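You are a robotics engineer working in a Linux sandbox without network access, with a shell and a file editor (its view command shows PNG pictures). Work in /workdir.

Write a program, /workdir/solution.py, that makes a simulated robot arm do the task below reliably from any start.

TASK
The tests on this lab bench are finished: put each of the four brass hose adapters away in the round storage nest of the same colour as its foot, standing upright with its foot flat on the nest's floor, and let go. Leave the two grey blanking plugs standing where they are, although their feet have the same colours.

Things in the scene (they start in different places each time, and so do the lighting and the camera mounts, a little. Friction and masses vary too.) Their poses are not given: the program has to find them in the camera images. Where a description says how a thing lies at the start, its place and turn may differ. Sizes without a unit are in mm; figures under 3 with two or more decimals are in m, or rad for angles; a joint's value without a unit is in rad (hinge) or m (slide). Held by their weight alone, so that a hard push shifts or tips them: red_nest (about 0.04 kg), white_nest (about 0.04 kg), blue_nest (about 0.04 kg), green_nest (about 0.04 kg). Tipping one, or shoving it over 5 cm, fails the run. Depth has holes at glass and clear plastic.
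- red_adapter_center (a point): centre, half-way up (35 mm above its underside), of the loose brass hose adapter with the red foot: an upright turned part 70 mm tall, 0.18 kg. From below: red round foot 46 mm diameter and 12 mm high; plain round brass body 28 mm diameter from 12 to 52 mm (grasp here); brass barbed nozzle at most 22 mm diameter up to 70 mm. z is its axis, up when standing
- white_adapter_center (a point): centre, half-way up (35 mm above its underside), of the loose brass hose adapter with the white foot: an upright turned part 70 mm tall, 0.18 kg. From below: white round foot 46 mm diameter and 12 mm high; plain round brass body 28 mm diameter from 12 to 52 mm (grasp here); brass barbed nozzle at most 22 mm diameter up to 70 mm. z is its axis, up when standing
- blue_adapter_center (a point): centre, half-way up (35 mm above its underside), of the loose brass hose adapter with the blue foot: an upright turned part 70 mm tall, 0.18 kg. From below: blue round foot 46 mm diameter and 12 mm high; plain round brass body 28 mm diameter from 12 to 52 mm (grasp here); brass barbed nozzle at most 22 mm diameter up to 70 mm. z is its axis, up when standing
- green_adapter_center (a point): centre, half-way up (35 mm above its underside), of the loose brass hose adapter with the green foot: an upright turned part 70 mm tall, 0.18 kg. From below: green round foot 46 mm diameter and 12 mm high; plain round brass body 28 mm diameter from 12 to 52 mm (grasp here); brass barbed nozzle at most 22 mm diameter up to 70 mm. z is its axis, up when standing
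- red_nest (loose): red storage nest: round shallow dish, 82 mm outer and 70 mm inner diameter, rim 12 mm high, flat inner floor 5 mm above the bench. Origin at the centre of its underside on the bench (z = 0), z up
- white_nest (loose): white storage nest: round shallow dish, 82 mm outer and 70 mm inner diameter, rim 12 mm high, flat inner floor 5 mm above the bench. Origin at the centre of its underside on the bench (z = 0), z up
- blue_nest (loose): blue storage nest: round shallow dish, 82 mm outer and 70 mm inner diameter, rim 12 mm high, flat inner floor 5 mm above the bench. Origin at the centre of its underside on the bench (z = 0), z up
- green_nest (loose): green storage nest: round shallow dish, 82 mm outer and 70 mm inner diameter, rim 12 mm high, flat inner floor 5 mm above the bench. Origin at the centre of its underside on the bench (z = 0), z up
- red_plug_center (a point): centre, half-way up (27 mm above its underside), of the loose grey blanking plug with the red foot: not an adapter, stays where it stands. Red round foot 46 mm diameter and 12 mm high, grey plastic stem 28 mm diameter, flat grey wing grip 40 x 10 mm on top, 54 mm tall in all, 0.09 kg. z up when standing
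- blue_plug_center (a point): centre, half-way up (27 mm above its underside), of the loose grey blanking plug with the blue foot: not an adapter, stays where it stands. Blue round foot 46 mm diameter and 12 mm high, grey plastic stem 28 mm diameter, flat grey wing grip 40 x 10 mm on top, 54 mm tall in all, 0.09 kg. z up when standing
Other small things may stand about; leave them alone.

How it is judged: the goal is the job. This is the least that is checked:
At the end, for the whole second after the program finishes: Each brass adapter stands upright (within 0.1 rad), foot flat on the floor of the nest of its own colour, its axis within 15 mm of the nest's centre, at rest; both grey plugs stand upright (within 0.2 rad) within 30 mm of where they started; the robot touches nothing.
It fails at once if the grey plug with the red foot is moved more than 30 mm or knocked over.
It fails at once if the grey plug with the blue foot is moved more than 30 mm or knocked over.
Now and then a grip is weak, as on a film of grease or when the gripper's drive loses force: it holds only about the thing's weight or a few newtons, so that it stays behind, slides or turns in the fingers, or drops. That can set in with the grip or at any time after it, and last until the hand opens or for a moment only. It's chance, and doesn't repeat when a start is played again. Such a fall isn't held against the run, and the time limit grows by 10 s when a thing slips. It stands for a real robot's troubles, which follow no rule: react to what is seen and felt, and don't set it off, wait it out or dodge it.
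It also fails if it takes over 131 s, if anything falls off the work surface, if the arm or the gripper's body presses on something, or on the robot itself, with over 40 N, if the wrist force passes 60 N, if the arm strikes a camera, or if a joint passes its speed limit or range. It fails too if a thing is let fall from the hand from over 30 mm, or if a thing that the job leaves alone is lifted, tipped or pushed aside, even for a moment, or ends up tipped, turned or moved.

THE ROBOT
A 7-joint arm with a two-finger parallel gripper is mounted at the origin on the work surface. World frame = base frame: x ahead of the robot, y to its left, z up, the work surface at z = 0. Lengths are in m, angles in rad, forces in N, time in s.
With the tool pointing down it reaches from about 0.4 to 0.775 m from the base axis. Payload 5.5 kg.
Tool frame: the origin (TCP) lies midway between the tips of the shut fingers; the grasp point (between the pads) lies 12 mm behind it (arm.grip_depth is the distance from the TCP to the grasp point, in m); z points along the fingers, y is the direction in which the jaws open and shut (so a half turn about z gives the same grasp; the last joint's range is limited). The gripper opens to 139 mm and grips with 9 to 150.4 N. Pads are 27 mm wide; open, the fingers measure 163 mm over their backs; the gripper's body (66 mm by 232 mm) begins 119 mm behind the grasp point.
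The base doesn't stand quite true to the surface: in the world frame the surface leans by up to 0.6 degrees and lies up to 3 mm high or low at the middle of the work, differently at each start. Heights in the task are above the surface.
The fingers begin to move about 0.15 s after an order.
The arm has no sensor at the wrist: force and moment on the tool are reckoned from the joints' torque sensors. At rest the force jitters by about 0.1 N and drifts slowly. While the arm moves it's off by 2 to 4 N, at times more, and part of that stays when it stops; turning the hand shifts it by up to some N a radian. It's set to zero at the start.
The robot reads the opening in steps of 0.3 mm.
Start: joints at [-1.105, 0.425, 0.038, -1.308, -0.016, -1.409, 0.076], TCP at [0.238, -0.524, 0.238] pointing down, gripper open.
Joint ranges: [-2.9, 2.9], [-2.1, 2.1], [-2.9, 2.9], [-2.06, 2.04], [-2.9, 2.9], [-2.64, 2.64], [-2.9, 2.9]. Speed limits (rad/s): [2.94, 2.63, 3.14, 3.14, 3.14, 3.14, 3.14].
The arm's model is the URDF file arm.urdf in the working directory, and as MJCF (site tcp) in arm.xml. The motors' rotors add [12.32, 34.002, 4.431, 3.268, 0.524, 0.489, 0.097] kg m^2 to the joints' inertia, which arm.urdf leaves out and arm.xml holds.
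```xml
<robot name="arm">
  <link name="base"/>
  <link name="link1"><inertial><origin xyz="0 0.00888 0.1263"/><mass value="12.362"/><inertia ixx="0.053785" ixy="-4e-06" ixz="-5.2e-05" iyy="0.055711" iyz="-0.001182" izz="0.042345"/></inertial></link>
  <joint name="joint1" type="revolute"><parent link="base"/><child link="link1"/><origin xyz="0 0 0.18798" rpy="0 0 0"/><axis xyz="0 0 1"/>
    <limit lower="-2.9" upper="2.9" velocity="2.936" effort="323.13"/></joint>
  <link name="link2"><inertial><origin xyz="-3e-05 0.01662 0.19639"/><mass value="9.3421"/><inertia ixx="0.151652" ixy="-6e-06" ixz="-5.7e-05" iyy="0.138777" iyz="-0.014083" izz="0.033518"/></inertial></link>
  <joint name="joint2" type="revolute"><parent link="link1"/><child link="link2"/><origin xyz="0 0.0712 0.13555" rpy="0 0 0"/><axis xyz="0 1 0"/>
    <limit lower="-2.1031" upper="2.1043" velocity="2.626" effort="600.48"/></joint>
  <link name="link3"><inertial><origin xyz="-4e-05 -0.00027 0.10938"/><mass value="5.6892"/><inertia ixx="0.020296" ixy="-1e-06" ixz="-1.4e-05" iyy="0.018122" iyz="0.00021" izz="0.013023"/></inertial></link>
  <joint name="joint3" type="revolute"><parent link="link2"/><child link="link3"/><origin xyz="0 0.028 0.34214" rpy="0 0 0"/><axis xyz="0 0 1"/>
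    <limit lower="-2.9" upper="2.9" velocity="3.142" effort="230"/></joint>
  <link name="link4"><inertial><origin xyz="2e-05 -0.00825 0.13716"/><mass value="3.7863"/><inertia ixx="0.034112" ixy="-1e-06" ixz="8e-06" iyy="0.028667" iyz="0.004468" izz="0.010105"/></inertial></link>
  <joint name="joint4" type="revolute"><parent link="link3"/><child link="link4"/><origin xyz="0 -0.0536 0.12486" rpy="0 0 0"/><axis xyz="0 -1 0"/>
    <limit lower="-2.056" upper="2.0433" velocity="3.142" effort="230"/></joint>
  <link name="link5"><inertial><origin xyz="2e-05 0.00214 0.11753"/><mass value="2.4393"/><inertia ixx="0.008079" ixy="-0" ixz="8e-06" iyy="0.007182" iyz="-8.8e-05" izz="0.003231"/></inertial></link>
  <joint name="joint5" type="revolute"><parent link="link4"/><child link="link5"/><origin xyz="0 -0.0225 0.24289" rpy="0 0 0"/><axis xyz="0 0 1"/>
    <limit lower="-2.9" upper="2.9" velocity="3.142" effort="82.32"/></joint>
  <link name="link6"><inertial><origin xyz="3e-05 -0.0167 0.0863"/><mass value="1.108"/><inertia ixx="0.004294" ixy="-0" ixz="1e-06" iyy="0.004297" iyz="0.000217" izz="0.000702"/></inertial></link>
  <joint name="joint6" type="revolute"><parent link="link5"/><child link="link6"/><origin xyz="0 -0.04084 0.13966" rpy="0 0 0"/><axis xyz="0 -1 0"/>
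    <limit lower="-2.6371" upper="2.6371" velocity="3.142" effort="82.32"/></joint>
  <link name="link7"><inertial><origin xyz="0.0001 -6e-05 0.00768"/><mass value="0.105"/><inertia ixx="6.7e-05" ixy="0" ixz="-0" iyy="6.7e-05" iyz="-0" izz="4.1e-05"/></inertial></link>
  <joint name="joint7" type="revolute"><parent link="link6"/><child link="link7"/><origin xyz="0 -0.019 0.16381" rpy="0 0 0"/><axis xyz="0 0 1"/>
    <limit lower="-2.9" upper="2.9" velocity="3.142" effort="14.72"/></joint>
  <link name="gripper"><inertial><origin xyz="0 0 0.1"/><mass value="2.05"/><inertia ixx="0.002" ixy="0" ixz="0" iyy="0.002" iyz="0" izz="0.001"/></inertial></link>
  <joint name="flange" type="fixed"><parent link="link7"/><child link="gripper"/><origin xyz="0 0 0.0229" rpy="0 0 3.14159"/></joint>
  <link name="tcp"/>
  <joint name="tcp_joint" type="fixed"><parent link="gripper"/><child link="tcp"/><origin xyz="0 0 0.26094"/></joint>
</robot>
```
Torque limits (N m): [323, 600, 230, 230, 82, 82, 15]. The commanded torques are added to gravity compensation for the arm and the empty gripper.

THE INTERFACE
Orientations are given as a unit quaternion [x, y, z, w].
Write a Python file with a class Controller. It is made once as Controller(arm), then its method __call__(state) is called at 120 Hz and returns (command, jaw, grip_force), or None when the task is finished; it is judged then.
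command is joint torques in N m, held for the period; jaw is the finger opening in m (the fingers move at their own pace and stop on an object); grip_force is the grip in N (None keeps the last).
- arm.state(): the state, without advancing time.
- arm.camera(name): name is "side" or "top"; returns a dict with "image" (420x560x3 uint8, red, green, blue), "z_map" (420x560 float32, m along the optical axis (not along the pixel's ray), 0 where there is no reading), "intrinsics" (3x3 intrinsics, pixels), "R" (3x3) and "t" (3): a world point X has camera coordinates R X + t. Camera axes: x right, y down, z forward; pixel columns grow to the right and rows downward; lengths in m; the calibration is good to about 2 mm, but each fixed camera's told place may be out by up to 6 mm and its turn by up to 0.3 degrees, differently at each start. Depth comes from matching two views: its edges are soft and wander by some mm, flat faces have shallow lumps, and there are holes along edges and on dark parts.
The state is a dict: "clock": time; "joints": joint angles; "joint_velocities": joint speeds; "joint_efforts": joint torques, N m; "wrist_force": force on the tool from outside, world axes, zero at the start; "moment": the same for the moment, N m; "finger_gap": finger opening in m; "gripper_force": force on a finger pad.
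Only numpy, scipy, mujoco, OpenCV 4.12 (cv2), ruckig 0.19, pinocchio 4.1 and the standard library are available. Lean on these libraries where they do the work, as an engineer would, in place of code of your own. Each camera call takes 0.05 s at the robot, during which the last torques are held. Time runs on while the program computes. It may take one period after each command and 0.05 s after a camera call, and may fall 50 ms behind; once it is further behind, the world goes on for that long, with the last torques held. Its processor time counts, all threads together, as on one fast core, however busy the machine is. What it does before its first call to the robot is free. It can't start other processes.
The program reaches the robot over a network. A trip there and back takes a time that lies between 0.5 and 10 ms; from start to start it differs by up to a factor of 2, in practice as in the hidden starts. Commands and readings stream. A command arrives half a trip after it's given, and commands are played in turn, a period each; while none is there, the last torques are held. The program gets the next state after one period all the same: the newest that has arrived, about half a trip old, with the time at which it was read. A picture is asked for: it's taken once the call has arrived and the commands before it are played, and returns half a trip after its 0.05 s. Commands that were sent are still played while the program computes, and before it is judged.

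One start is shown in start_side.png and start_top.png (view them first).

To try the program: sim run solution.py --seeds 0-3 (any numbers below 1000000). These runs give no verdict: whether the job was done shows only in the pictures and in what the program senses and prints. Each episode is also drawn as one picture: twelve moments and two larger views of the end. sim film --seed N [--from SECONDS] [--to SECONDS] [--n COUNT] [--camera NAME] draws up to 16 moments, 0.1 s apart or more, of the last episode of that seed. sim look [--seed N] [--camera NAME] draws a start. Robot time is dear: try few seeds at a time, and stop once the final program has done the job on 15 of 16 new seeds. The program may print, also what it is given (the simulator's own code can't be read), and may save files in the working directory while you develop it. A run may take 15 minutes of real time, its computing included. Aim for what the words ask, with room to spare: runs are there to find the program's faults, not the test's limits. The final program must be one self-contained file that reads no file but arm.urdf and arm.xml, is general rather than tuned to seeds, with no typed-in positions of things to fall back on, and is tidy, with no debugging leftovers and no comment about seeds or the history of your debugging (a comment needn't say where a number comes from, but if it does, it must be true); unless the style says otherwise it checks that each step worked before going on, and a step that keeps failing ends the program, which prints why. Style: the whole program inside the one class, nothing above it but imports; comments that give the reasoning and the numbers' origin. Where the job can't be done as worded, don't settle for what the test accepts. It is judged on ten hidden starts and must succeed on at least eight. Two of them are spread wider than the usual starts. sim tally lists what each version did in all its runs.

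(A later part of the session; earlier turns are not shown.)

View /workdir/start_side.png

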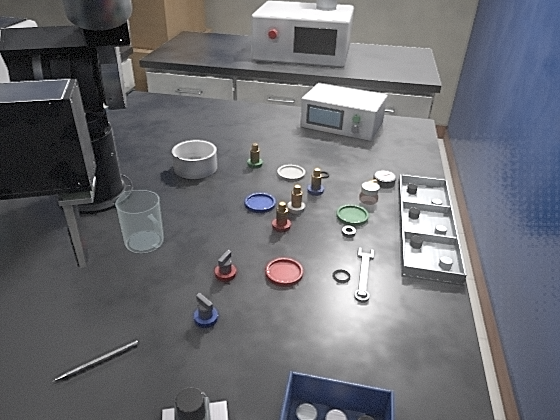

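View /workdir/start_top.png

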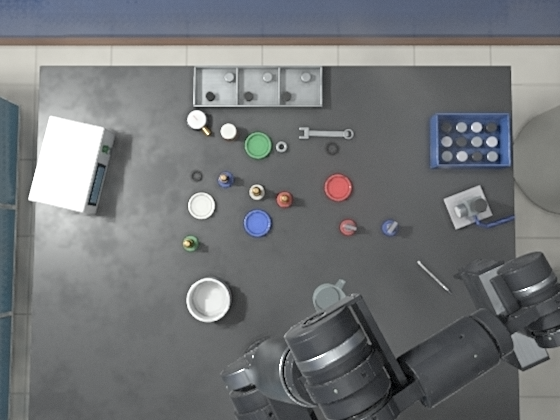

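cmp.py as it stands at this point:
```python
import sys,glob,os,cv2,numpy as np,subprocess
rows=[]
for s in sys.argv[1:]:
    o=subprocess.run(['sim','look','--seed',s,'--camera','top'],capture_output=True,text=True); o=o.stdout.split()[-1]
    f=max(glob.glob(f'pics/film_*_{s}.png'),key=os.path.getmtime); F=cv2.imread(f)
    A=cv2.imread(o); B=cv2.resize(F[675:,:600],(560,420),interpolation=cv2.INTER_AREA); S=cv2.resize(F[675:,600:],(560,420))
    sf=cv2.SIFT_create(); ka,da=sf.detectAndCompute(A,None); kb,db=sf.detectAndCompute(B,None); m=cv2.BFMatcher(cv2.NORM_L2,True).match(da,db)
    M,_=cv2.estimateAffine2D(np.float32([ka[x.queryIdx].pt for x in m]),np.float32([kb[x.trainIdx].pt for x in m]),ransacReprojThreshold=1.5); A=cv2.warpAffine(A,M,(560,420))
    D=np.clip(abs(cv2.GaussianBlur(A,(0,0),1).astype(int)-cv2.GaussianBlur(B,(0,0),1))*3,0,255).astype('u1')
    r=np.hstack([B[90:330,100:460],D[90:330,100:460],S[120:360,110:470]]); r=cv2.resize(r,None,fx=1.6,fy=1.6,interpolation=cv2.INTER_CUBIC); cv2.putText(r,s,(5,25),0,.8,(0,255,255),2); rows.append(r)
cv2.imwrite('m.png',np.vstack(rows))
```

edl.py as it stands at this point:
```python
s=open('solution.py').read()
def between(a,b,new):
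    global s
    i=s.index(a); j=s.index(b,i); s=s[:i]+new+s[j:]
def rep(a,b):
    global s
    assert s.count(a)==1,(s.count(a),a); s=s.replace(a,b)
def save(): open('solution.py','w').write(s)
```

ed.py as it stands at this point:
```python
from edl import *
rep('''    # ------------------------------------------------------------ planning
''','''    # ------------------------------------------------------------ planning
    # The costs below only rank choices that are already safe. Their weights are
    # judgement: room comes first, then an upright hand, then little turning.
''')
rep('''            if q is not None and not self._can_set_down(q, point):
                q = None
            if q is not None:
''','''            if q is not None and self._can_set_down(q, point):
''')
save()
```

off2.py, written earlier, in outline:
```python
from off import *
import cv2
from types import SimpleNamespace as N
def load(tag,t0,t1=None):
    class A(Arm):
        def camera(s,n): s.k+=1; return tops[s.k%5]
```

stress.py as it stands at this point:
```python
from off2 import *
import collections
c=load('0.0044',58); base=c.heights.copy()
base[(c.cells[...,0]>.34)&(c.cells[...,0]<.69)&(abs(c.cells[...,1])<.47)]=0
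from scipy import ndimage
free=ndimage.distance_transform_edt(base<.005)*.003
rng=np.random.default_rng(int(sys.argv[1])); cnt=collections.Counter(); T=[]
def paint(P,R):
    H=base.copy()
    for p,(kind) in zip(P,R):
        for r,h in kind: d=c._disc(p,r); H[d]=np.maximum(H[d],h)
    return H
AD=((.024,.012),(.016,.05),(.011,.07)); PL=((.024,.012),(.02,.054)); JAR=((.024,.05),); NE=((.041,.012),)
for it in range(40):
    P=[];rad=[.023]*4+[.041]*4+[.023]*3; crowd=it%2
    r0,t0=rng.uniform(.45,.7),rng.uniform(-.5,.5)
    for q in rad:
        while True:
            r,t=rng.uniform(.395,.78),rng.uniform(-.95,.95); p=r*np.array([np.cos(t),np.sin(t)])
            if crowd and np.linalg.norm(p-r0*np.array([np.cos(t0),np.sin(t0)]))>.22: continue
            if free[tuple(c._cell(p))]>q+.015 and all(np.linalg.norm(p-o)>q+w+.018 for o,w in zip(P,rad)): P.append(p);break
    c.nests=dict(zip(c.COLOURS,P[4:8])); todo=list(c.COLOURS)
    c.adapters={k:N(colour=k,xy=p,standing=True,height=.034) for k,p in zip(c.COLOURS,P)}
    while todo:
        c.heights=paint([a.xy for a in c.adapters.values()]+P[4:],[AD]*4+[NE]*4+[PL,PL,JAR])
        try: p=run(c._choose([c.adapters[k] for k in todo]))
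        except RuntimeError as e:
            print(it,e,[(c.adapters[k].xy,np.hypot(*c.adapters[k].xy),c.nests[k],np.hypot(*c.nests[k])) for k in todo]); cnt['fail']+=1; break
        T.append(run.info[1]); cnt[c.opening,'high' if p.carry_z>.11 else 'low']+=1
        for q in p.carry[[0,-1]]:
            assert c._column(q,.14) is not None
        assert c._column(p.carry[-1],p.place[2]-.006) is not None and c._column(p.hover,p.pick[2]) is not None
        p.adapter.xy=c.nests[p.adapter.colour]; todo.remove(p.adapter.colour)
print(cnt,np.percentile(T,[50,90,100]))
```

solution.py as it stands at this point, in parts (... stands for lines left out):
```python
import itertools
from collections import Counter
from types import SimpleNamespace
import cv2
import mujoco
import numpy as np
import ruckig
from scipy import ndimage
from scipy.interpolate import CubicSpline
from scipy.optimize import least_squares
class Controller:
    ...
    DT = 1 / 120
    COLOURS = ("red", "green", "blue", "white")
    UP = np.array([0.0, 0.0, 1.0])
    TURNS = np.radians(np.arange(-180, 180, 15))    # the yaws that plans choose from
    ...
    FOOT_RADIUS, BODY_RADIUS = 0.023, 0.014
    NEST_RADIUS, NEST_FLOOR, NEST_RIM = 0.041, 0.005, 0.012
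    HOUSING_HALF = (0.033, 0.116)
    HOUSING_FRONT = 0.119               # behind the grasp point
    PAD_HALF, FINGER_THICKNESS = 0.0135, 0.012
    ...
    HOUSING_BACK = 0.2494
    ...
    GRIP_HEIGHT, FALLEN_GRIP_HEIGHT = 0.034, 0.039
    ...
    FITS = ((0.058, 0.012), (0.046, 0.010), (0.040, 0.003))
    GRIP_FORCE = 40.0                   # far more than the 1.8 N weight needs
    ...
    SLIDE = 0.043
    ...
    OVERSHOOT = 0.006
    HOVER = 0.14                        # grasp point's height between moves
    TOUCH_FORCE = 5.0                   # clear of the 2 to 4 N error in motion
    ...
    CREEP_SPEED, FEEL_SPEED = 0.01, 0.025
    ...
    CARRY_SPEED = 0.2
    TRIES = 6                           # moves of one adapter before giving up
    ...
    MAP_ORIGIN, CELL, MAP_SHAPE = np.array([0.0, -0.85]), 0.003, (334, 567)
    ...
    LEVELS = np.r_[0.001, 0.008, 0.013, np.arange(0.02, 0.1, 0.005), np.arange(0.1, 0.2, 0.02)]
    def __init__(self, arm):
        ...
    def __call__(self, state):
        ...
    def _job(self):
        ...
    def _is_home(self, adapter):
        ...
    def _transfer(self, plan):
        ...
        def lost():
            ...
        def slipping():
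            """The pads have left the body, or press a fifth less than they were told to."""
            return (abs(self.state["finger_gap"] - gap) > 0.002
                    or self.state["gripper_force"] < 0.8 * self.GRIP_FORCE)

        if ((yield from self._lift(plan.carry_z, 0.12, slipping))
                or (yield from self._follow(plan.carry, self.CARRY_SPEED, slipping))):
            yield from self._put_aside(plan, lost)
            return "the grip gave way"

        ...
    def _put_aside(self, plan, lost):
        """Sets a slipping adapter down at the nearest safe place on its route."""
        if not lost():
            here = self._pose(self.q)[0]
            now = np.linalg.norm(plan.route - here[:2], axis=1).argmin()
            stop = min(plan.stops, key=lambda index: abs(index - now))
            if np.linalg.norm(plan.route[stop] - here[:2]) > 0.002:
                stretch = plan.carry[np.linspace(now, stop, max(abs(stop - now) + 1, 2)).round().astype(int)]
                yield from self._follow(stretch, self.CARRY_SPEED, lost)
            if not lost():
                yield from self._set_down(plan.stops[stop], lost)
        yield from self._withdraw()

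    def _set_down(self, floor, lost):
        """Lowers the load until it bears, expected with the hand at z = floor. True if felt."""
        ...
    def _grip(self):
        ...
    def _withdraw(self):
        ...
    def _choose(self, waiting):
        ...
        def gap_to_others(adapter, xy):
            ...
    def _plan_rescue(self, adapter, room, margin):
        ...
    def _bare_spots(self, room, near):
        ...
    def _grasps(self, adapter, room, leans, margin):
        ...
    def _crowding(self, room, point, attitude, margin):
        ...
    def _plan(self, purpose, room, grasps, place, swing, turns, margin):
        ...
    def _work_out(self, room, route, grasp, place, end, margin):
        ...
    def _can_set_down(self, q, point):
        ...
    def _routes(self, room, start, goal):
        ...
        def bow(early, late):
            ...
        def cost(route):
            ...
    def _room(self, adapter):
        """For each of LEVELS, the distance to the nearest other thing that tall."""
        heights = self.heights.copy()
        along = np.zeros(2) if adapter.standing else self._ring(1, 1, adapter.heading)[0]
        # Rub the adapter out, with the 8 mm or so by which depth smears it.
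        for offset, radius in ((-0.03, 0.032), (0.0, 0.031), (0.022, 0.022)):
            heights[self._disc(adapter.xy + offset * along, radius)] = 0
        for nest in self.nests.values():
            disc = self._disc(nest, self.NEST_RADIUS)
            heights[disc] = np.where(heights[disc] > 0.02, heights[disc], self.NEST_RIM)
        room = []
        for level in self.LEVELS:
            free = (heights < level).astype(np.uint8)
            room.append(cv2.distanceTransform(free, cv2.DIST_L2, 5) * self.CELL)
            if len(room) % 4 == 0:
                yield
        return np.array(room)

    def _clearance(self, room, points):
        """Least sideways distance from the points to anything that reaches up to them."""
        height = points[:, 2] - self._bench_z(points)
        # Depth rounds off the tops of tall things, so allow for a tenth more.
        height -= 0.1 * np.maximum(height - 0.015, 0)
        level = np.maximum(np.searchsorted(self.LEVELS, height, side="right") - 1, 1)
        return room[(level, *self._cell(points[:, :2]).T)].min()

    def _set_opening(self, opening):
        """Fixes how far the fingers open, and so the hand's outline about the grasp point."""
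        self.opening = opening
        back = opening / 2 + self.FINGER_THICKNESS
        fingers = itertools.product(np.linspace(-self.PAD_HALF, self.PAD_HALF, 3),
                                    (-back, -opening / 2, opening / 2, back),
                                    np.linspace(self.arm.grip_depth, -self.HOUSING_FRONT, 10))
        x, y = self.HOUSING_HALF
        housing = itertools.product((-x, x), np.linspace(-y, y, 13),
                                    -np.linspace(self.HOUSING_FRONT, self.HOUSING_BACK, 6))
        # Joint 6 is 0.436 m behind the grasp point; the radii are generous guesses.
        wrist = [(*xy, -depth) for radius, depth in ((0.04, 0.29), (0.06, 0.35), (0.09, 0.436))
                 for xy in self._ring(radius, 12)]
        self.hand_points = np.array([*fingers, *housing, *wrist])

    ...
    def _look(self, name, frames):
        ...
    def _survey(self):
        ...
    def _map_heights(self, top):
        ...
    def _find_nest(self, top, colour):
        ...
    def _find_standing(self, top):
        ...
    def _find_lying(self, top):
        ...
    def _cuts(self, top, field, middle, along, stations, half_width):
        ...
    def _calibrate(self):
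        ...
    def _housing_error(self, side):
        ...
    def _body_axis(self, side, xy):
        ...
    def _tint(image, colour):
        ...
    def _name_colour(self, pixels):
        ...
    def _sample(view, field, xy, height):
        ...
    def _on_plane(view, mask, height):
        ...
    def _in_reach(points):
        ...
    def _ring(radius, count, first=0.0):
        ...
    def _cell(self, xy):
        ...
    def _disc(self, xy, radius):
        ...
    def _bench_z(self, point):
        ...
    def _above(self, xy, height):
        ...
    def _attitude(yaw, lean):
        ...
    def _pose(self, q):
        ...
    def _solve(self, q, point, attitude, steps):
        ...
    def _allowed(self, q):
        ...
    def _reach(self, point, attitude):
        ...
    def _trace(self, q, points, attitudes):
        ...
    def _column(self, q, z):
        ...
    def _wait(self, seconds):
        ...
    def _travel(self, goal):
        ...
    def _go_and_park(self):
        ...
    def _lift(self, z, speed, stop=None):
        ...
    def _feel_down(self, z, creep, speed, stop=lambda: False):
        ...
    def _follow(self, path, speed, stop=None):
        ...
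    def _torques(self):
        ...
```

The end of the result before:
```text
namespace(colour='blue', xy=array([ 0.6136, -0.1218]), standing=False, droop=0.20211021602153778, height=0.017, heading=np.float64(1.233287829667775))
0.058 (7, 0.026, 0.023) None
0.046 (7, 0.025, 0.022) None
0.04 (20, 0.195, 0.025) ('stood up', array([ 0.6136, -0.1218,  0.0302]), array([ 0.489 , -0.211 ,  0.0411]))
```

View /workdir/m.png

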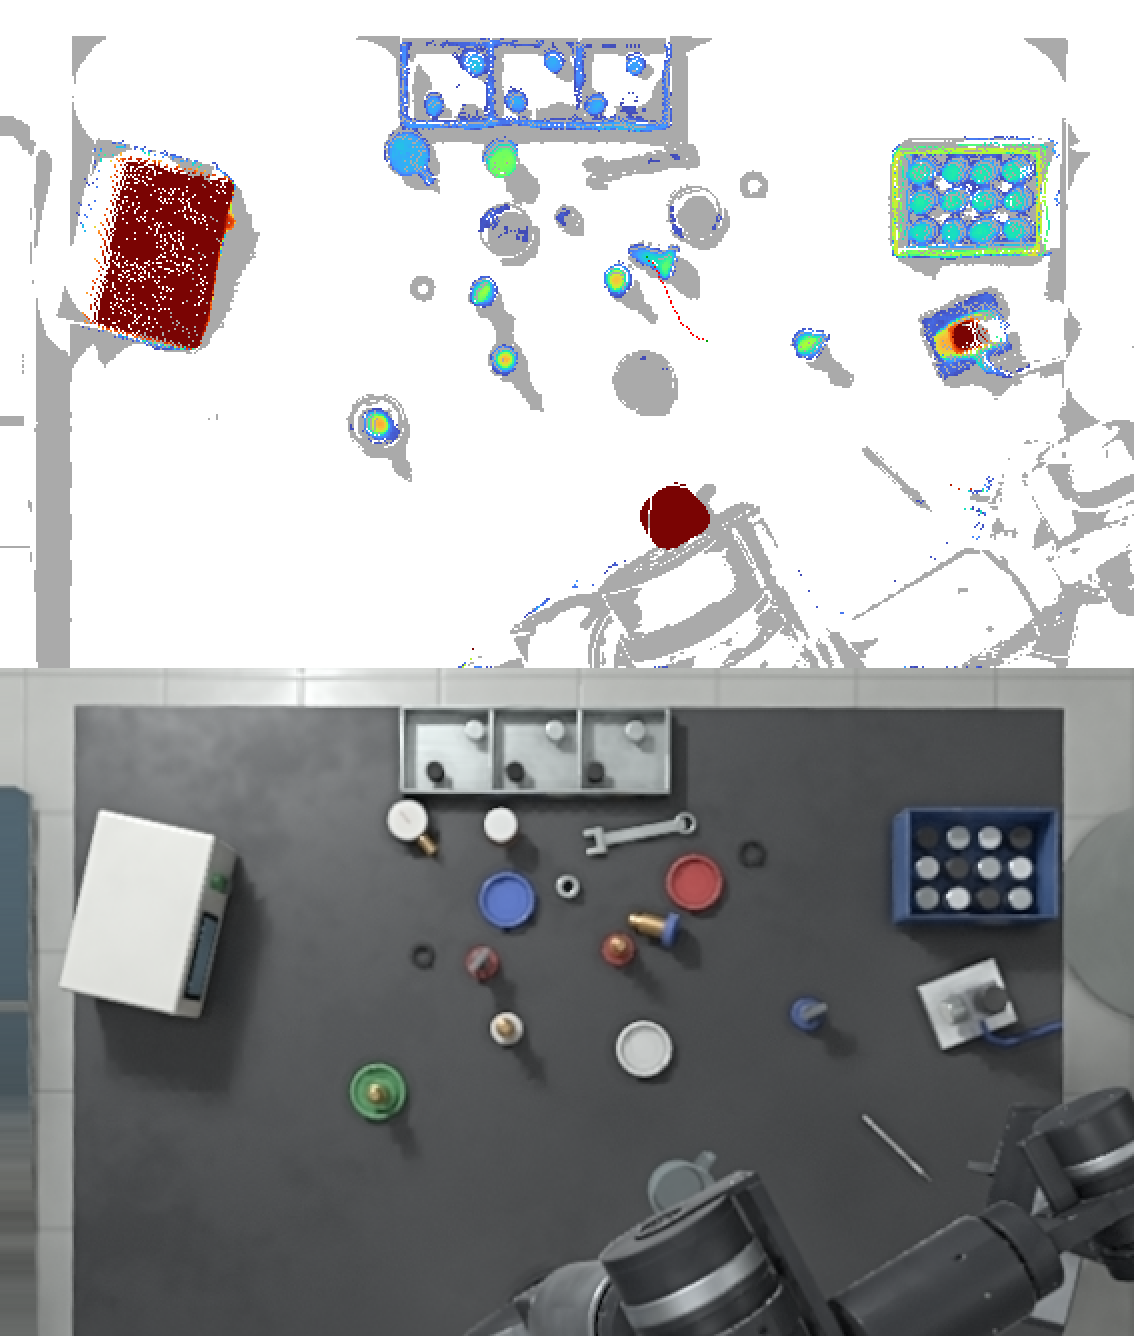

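```bash
cd /workdir; (cat solution.py wrap.txt; sed 's/WHERE/min([i for i in p.stops],key=lambda i:abs(i-12))/' tip.txt) > dev.py; sim run dev.py --seeds 12 | grep -v survey; sim run solution.py --seeds 112-115; python cmp.py 112 113 114 115 12
```

View /workdir/m.png

```text
seed 12: ran (105.82 s, 2.58 s of it while the program computed)
  peaks (forces smoothed over 0.04 s; joint_speed as a share of its limit): {'wrist_N': 20.62, 'joint_speed': 0.51}
  printed:
      housing [-5.9  2.   0.3]
    12.9 s, blue adapter: TIPPED ON PURPOSE
      plan green [5.097e-01 5.000e-04 3.580e-02] [0.3603 0.2803 0.0386] carry 0.104 tilt [0, 0] 0.058 13
    28.9 s, green adapter: put in its nest, -0.2 mm from the height expected
      plan white [0.4618 0.0905 0.0351] [ 0.4297 -0.1164  0.0406] carry 0.094 tilt [0, 0] 0.058 14
    44.2 s, white adapter: put in its nest, +0.2 mm from the height expected
      plan red [ 0.5806 -0.0761  0.0366] [ 0.6744 -0.1953  0.0428] carry 0.096 tilt [0, 0] 0.058 14
    59.1 s, red adapter: put in its nest, -0.0 mm from the height expected
      plan blue [ 0.6139 -0.1234  0.0268] [ 0.579  -0.076   0.0416] carry 0.095 tilt [50, 51] 0.058 2
    72.4 s, blue adapter: the grip gave way
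      plan blue [ 0.6116 -0.1224  0.0267] [ 0.579  -0.076   0.0416] carry 0.095 tilt [50, 52] 0.058 2
    88.8 s, blue adapter: stood up, -2.0 mm from the height expected
      plan blue [ 0.5844 -0.0691  0.0366] [0.6488 0.0854 0.0415] carry 0.095 tilt [0, 0] 0.058 16
    102.1 s, blue adapter: put in its nest, -0.3 mm from the height expected
    All four adapters stand in their nests (104.4 s).
      tag 0.0254
seed 12 drawn, picture: /workdir/pics/film_32_12.png
1 run
seed 112: ran (67.1 s, 1.07 s of it while the program computed)
  peaks (forces smoothed over 0.04 s; joint_speed as a share of its limit): {'wrist_N': 15.9, 'joint_speed': 0.47}
  printed:
    14.4 s, blue adapter: put in its nest, +0.4 mm from the height expected
    33.7 s, white adapter: put in its nest, -0.4 mm from the height expected
    47.4 s, green adapter: put in its nest, +0.1 mm from the height expected
    63.2 s, red adapter: put in its nest, +0.2 mm from the height expected
    All four adapters stand in their nests (65.8 s).
seed 113: ran (71.13 s, 1.29 s of it while the program computed)
  peaks (forces smoothed over 0.04 s; joint_speed as a share of its limit): {'wrist_N': 15.16, 'joint_speed': 0.4}
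  printed:
    17.4 s, blue adapter: put in its nest, -0.0 mm from the height expected
    26.8 s, green adapter: the grip gave way
    40.8 s, green adapter: put in its nest, -0.2 mm from the height expected
    55.0 s, white adapter: put in its nest, -0.2 mm from the height expected
    68.1 s, red adapter: put in its nest, -0.2 mm from the height expected
    All four adapters stand in their nests (69.8 s).
seed 114: ran (62.73 s, 0.94 s of it while the program computed)
  peaks (forces smoothed over 0.04 s; joint_speed as a share of its limit): {'wrist_N': 18.57, 'joint_speed': 0.45}
  printed:
    13.9 s, green adapter: put in its nest, +0.0 mm from the height expected
    29.4 s, blue adapter: put in its nest, +0.3 mm from the height expected
    44.6 s, red adapter: put in its nest, -0.5 mm from the height expected
    59.4 s, white adapter: put in its nest, -0.2 mm from the height expected
    All four adapters stand in their nests (61.4 s).
seed 115: ran (63.63 s, 0.87 s of it while the program computed)
  peaks (forces smoothed over 0.04 s; joint_speed as a share of its limit): {'wrist_N': 18.92, 'joint_speed': 0.45}
  printed:
    17.5 s, red adapter: put in its nest, +0.6 mm from the height expected
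    32.1 s, white adapter: put in its nest, -0.4 mm from the height expected
    45.2 s, green adapter: put in its nest, -0.0 mm from the height expected
    60.2 s, blue adapter: put in its nest, -0.8 mm from the height expected
    All four adapters stand in their nests (62.3 s).
seed 112 drawn, picture: /workdir/pics/film_36_112.png
seed 113 drawn, picture: /workdir/pics/film_36_113.png
seed 114 drawn, picture: /workdir/pics/film_36_114.png
seed 115 drawn, picture: /workdir/pics/film_36_115.png
4 run
```

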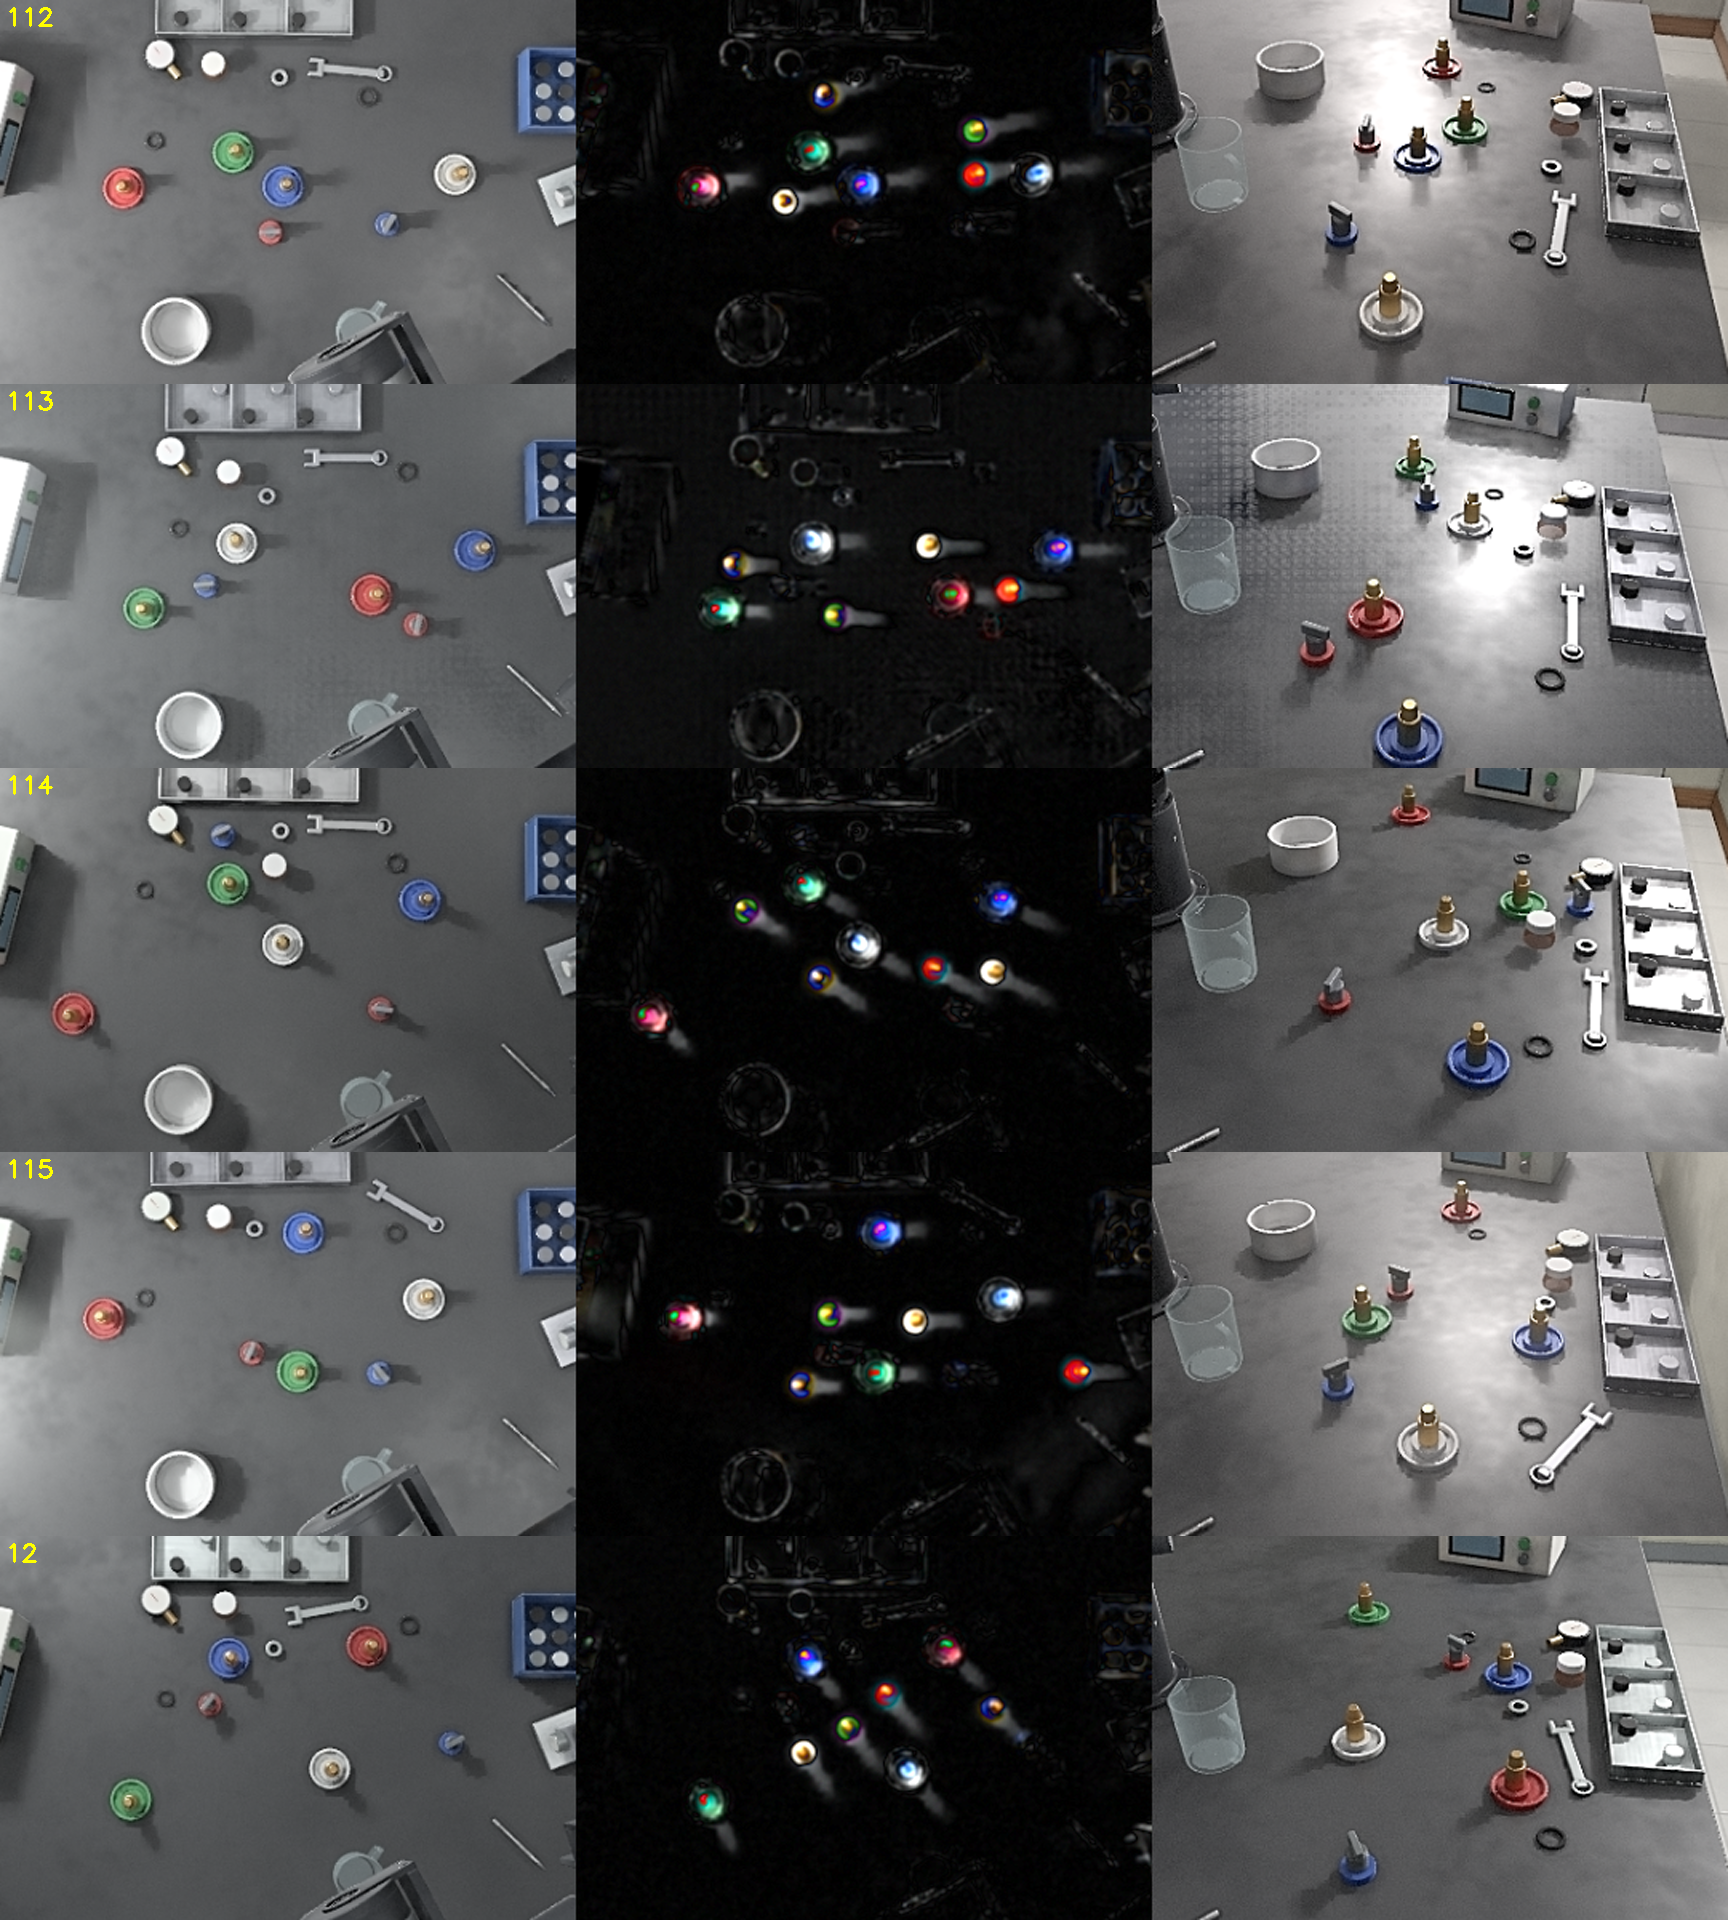

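```bash
cd /workdir; sim tally; mkdir -p /tmp/scratch; for f in *; do case $f in solution.py|arm.urdf|arm.xml|start_*.png|pics) ;; *) mv $f /tmp/scratch/;; esac; done; ls; grep -n -i -E "seed [0-9]|debug|pickle|open\(" solution.py; wc -l solution.py
```

```text
version 1, grab.py: 4 runs, on seeds 0-3; peak wrist force 0 N, highest fall 0 mm, largest shift of a thing to be left alone 0 mm
version 2, probe.py: 1 runs, on seeds 1; peak wrist force 2 N, highest fall 0 mm, largest shift of a thing to be left alone 0 mm
version 3, dev.py: 2 runs, on seeds 0-1; peak wrist force 36 N, highest fall 0 mm, largest shift of a thing to be left alone 0 mm
version 4, dev.py: 3 runs, on seeds 2-4; peak wrist force 21 N, highest fall 1 mm, largest shift of a thing to be left alone 0 mm
version 5, dev.py: 3 runs, on seeds 5-7; peak wrist force 20 N, highest fall 1 mm, largest shift of a thing to be left alone 0 mm
version 6, dev.py: 2 runs, on seeds 8-9; peak wrist force 18 N, highest fall 0 mm, largest shift of a thing to be left alone 0 mm
version 7, dev.py: 2 runs, on seeds 10-11; peak wrist force 20 N, highest fall 3 mm, largest shift of a thing to be left alone 0 mm
version 8, dev.py: 1 runs, on seeds 11; peak wrist force 5 N, highest fall 2 mm, largest shift of a thing to be left alone 9 mm
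version 9, solution.py as it stands: 16 runs, on seeds 100-115; peak wrist force 20 N, highest fall 14 mm, largest shift of a thing to be left alone 0 mm
version 10, dev.py: 1 runs, on seeds 12; peak wrist force 17 N, highest fall 4 mm, largest shift of a thing to be left alone 0 mm
version 11, dev.py: 1 runs, on seeds 12; peak wrist force 21 N, highest fall 2 mm, largest shift of a thing to be left alone 0 mm
arm.urdf
arm.xml
pics
solution.py
start_side.png
start_top.png
974 solution.py
```

```bash
cd /workdir; sim tally solution.py; cd /tmp/scratch; cp /workdir/solution.py /workdir/arm.xml .; python - <<'E'
import pickle,numpy as np,cv2
L,shots,sh,b=pickle.load(open('data/run_0.0044.pkl','rb')); print([round(s[0],1) for s in shots])
A=shots[0][2]['image'][...,::-1].copy(); B=shots[-1][2]['image'][...,::-1].copy()
F=cv2.resize(cv2.imread('/workdir/pics/film_18_11.png')[675:,:600],(560,420),interpolation=cv2.INTER_AREA)
sf=cv2.SIFT_create(); ka,da=sf.detectAndCompute(F,None); kb,db=sf.detectAndCompute(B,None); m=cv2.BFMatcher(cv2.NORM_L2,True).match(da,db)
M,_=cv2.estimateAffine2D(np.float32([ka[x.queryIdx].pt for x in m]),np.float32([kb[x.trainIdx].pt for x in m]),ransacReprojThreshold=1.5); C=cv2.warpAffine(F,M,(560,420))
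o=[]
for I in (A,B,C):
    J=cv2.resize(I[190:270,290:390],None,fx=6,fy=6,interpolation=cv2.INTER_CUBIC); J[::60]=255; J[:,::60]=255; o.append(J)
cv2.imwrite('m.png',np.hstack(o))
E
```

View /tmp/scratch/m.png

```text
version 1, grab.py: 4 runs, on seeds 0-3; peak wrist force 0 N, highest fall 0 mm, largest shift of a thing to be left alone 0 mm
version 2, probe.py: 1 runs, on seeds 1; peak wrist force 2 N, highest fall 0 mm, largest shift of a thing to be left alone 0 mm
version 3, dev.py: 2 runs, on seeds 0-1; peak wrist force 36 N, highest fall 0 mm, largest shift of a thing to be left alone 0 mm
version 4, dev.py: 3 runs, on seeds 2-4; peak wrist force 21 N, highest fall 1 mm, largest shift of a thing to be left alone 0 mm
version 5, dev.py: 3 runs, on seeds 5-7; peak wrist force 20 N, highest fall 1 mm, largest shift of a thing to be left alone 0 mm
version 6, dev.py: 2 runs, on seeds 8-9; peak wrist force 18 N, highest fall 0 mm, largest shift of a thing to be left alone 0 mm
version 7, dev.py: 2 runs, on seeds 10-11; peak wrist force 20 N, highest fall 3 mm, largest shift of a thing to be left alone 0 mm
version 8, dev.py: 1 runs, on seeds 11; peak wrist force 5 N, highest fall 2 mm, largest shift of a thing to be left alone 9 mm
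version 9, solution.py as it stands: 16 runs, on seeds 100-115; peak wrist force 20 N, highest fall 14 mm, largest shift of a thing to be left alone 0 mm
version 10, dev.py: 1 runs, on seeds 12; peak wrist force 17 N, highest fall 4 mm, largest shift of a thing to be left alone 0 mm
version 11, dev.py: 1 runs, on seeds 12; peak wrist force 21 N, highest fall 2 mm, largest shift of a thing to be left alone 0 mm
[0.1, 0.2, 0.3, 0.3, 0.4, 13.7, 13.8, 13.8, 13.9, 14.0, 14.3, 14.3, 14.4, 14.5, 14.5]
```

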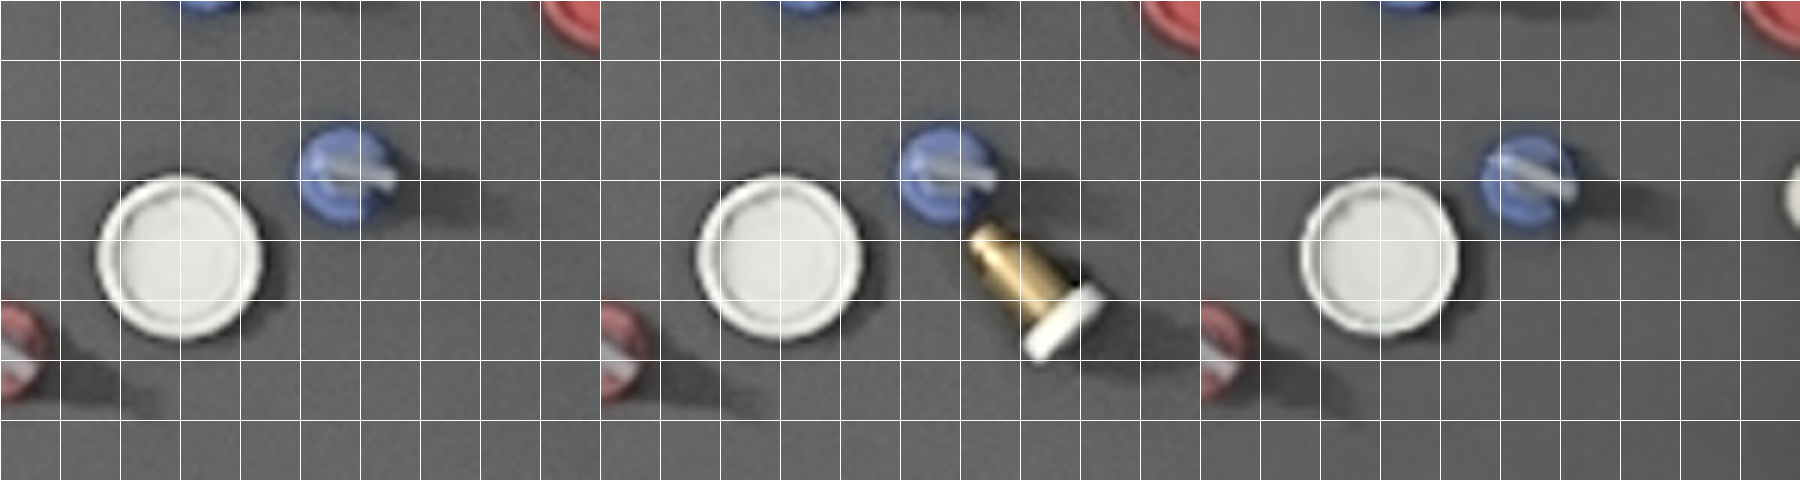

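```bash
cd /tmp/scratch; cp solution.py old_solution.py; cat > ed.py <<'E'
from edl import *
rep('''        fingers = itertools.product(np.linspace(-self.PAD_HALF, self.PAD_HALF, 3),
                                    (-back, -opening / 2, opening / 2, back),
''','''        # The space between the fingers counts too: they sweep it as they close,
        # and a leaning hand can straddle a neighbour.
        fingers = itertools.product(np.linspace(-self.PAD_HALF, self.PAD_HALF, 3),
                                    np.linspace(-back, back, 7),
''')
rep("(0.022, 0.022))","(0.019, 0.02))")
rep('''            yield from self._put_aside(plan, lost)
            return "the grip gave way"
''','''            return "the grip gave way, " + (yield from self._put_aside(plan, lost))
''')
rep('''at the nearest safe place on its route."""''','''at the nearest safe place on its route; says how it ended."""''')
rep('''                yield from self._set_down(plan.stops[stop], lost)
        yield from self._withdraw()
''','''                yield from self._set_down(plan.stops[stop], lost)
        outcome = "it slid out of the fingers" if lost() else "set down to be gripped afresh"
        yield from self._withdraw()
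        return outcome
''')
save()
E
python ed.py; cat > d13.py <<'E'
from off2 import *
for tag,t,k in (('0.0044',13,'white'),('a',18,'white'),('0.0351',18,'white'),('0.0118',18,'green'),('0.0177',15,'green'),('0.0363',20,'white'),('0.0191',15,'red'),('0.0407',15,'blue')):
    c=load(tag,t); a=c.adapters[k]; room=run(c._room(a))
    for o,m in c.FITS:
        c._set_opening(o); p=run(c._plan_rescue(a,room,m))
        if p: break
    print(tag,o,run.info,p and (p.purpose,[round(float(np.degrees(np.arccos(np.clip(-c._pose(q)[1][2,2],-1,1))))) for q in p.carry[[0,-1]]]))
E
export OMP_NUM_THREADS=1; python d13.py & sed -i "s/load('0.0044',58)/load('0.0044',0)/" stress.py; for i in 1 2 3; do python stress.py $i & done; wait
cp solution.py /workdir/solution.py; (cat solution.py wrap.txt; sed 's/WHERE/min([i for i in p.stops],key=lambda i:abs(i-12))/' tip.txt) > /workdir/dev.py; cd /workdir; mkdir -p data; sim run dev.py --seeds 11; sim tally | tail -1
```

```text
0.0044 0.058 (20, 0.206, 0.033) ('stood up', [40, 57])
a 0.058 (10, 0.118, 0.031) ('laid where it can be stood up', [15, 15])
0.0351 0.058 (28, 0.368, 0.037) ('stood up', [40, 63])
0.0118 0.058 (20, 0.343, 0.039) ('stood up', [40, 61])
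0.0177 0.058 (28, 0.332, 0.032) ('stood up', [50, 52])
0.0363 0.058 (20, 0.277, 0.028) ('stood up', [40, 58])
0.0191 0.058 (28, 0.406, 0.032) ('stood up', [50, 39])
0.0407 0.058 (28, 0.305, 0.03) ('stood up', [50, 60])
Counter({(0.058, 'low'): 149, (0.058, 'high'): 11}) [0.4985 0.6416 2.369 ]
Counter({(0.058, 'low'): 149, (0.058, 'high'): 11}) [0.522  0.6151 2.266 ]
Counter({(0.058, 'low'): 147, (0.058, 'high'): 13}) [0.5005 0.6222 3.642 ]
seed 11: ran (88.73 s, 1.33 s of it while the program computed)
  peaks (forces smoothed over 0.04 s; joint_speed as a share of its limit): {'wrist_N': 20.41, 'joint_speed': 0.52}
  printed:
      survey 0.9 {'green': [122.2, 101.9], 'blue': [35.8, -345.2], 'red': [-113.9, 437.9], 'white': [-17.6, -272.8]}
      housing [-0.6 -0.3  3.6]
    13.6 s, white adapter: TIPPED ON PURPOSE
      survey 15.7 {'white': ('lying', [0.364, -0.329], np.float64(-1.94), 0.017), 'green': [123.0, 102.2], 'blue': [34.5, -345.6], 'red': [-112.6, 437.2]}
      plan white [ 0.364  -0.3291  0.0208] [ 0.444  -0.385   0.0364] carry 0.089 tilt [50, 59] 0.058 2
    28.6 s, white adapter: stood up, +3.5 mm from the height expected
      survey 30.3 {'green': [122.6, 102.1], 'blue': [35.6, -346.0], 'red': [-113.0, 437.5], 'white': [21.0, -252.4]}
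      plan white [ 0.4375 -0.3945  0.0314] [ 0.4165 -0.1421  0.0356] carry 0.089 tilt [0, 0] 0.058 20
    41.8 s, white adapter: put in its nest, -0.3 mm from the height expected
      survey 43.5 {'green': [122.7, 101.5], 'blue': [35.4, -345.2], 'red': [-113.9, 439.0], 'white': [2.8, 0.4]}
      plan green [0.6913 0.1516 0.0304] [0.5686 0.0501 0.0354] carry 0.088 tilt [0, 0] 0.058 9
    55.3 s, green adapter: put in its nest, -0.2 mm from the height expected
      survey 57.5 {'green': [0.8, -1.6], 'blue': [34.8, -345.8], 'red': [-112.4, 437.3], 'white': [2.3, 0.6]}
      plan blue [ 0.5683 -0.1597  0.031 ] [0.5335 0.1861 0.035 ] carry 0.089 tilt [0, 0] 0.058 27
    70.4 s, blue adapter: put in its nest, -0.3 mm from the height expected
      survey 72.8 {'green': [0.3, -1.6], 'blue': [1.4, -4.7], 'red': [-113.2, 436.9], 'white': [3.1, -0.1]}
      plan red [0.4485 0.0602 0.0301] [ 0.5617 -0.3766  0.0366] carry 0.09 tilt [0, 0] 0.058 22
    85.8 s, red adapter: put in its nest, +0.3 mm from the height expected
      survey 87.4 {'green': [0.8, -1.5], 'red': [-3.2, -0.4], 'blue': [-0.6, -4.0], 'white': [2.1, 1.0]}
    All four adapters stand in their nests (87.4 s).
      tag 0.0044
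seed 11 drawn, picture: /workdir/pics/film_37_11.png
1 run
The program as it stands hasn't run.
```

```bash
cd /tmp/scratch; cat > d14.py <<'E'
from off2 import *
c=load('0.0044',13); a=c.adapters['white']; room=run(c._room(a))
i,j=c._cell(np.array([.459,-.217])); print((c.heights[i-9:i+10,j-10:j+11]*1000).round().astype(int))
pt=c._above(a.xy,.0237)
for l in (50,40,30,15,0): print(l,round(float(c._clearance(room,pt+c.hand_points@c._attitude(a.heading,np.radians(l)).T)),4))
E
python d14.py
cat > ed.py <<'E'
from edl import *
rep('''        room = []
''','''        # Depth melts thin tops: the ends of a plug's 54 mm wing read about 35 mm. So
        # whatever stands up is taken as a prism, 10 mm above its peak within 15 mm.
        peaks = cv2.dilate(heights, cv2.getStructuringElement(cv2.MORPH_ELLIPSE, (11, 11)))
        heights = np.where(heights > 0.02, peaks + 0.01, heights)
        room = []
''')
rep("        # Depth rounds off the tops of tall things, so allow for a tenth more.\n","        # Passing over a tall thing, keep a tenth of its height to spare.\n")
save()
E
python ed.py; python d14.py | tail -5; export OMP_NUM_THREADS=1; python d13.py & for i in 1 2 3; do python stress.py $i & done; wait
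```

```text
[[ 1  1  1  1  1  1  0  0  0  0  0  0  0  0  0  0  0  0  0  1  1]
 [ 1  1  1  1  0  0  0  0  0  0  0  0  0  0  0  0  0  0  0  1  1]
 [ 1  1  1  1  0  0  8  8  1  1  0  0  0  0  0  0  0  0  0  0  1]
 [ 1  1  1  0  9 12 12 13 12  9  1  0  0  0  0  0  0  0  0  0  0]
 [ 1  1 10 11 15 17  1 21 21 19 15  9  1  0  0  0  0  0  0  0  0]
 [ 1 11 16  0 21 25 28 31 31 27 22 12 10  1  0  0  0  0  0  0  0]
 [14  1 22 25 31 35 35 35 35 34 29 22  1  1  1  0  0  0  0  0  0]
 [ 1 22 34 38 41 43  1 43 43 39 34 29 18  9  1  0  0  0  0  0  0]
 [ 1 34  1 43 47 48 49 48 49 47 39 32 23 10  1  0  0  0  0  0  0]
 [29 39  1 45 49 51 51 51 49 49 49 46 32 18  1  0  0  0  0  0  0]
 [29 39 43  1 47 51 51 51 50 50 49 48 45 23  1  0  0  0  0  0  0]
 [ 0 30 39 42  1 46  1 48 49 49 49 47 39 23  1  0  0  0  0  0  0]
 [ 0  0 29 36 40 42 42 42 42 40 39 36 28 11  1  0  0  0  0  0  0]
 [18 18  1 26 31 35 35 30 28 28 28 28  1 18  0  0  0  0  0  0  0]
 [12  0  1  1 25 26 25  1  1  1  1  1 18  0  0  0  0  0  0  0  0]
 [ 1 12 17  1  1  1  1 24  1 21 18 10  1  0  0  0  0  0  0  0  0]
 [ 0  0 11 16 19 19 18 15 14  9  8  0  0  0  0  0  0  0  0  0  0]
 [ 0  0  0  0  0 10 10 10  8  0  0  0  0  0  0  0  0  0  0  0  0]
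 [ 0  0  0  0  0  0  0  0  0  0  0  0  0  0  0  0  0  0  0  0  0]]
50 0.0
40 0.0132
30 0.0234
15 0.0282
0 0.0252
50 0.0
40 0.0
30 0.003
15 0.0192
0 0.0252
0.0044 0.058 (13, 0.123, 0.024) ('laid where it can be stood up', [0, 0])
a 0.058 (10, 0.101, 0.026) ('laid where it can be stood up', [15, 15])
0.0351 0.058 (20, 0.128, 0.022) ('stood up', [40, 63])
0.0118 0.058 (20, 0.227, 0.027) ('stood up', [40, 61])
0.0177 0.058 (28, 0.198, 0.026) ('stood up', [50, 52])
0.0363 0.058 (10, 0.094, 0.026) ('laid where it can be stood up', [0, 0])
0.0191 0.058 (20, 0.213, 0.027) ('stood up', [40, 49])
0.0407 0.058 (28, 0.171, 0.028) ('stood up', [50, 60])
Counter({(0.058, 'low'): 149, (0.058, 'high'): 11}) [0.353  0.4136 0.802 ]
Counter({(0.058, 'low'): 149, (0.058, 'high'): 11}) [0.3635 0.4285 0.843 ]
Counter({(0.058, 'low'): 147, (0.058, 'high'): 12, (0.04, 'low'): 1}) [0.3655 0.4455 1.507 ]
```

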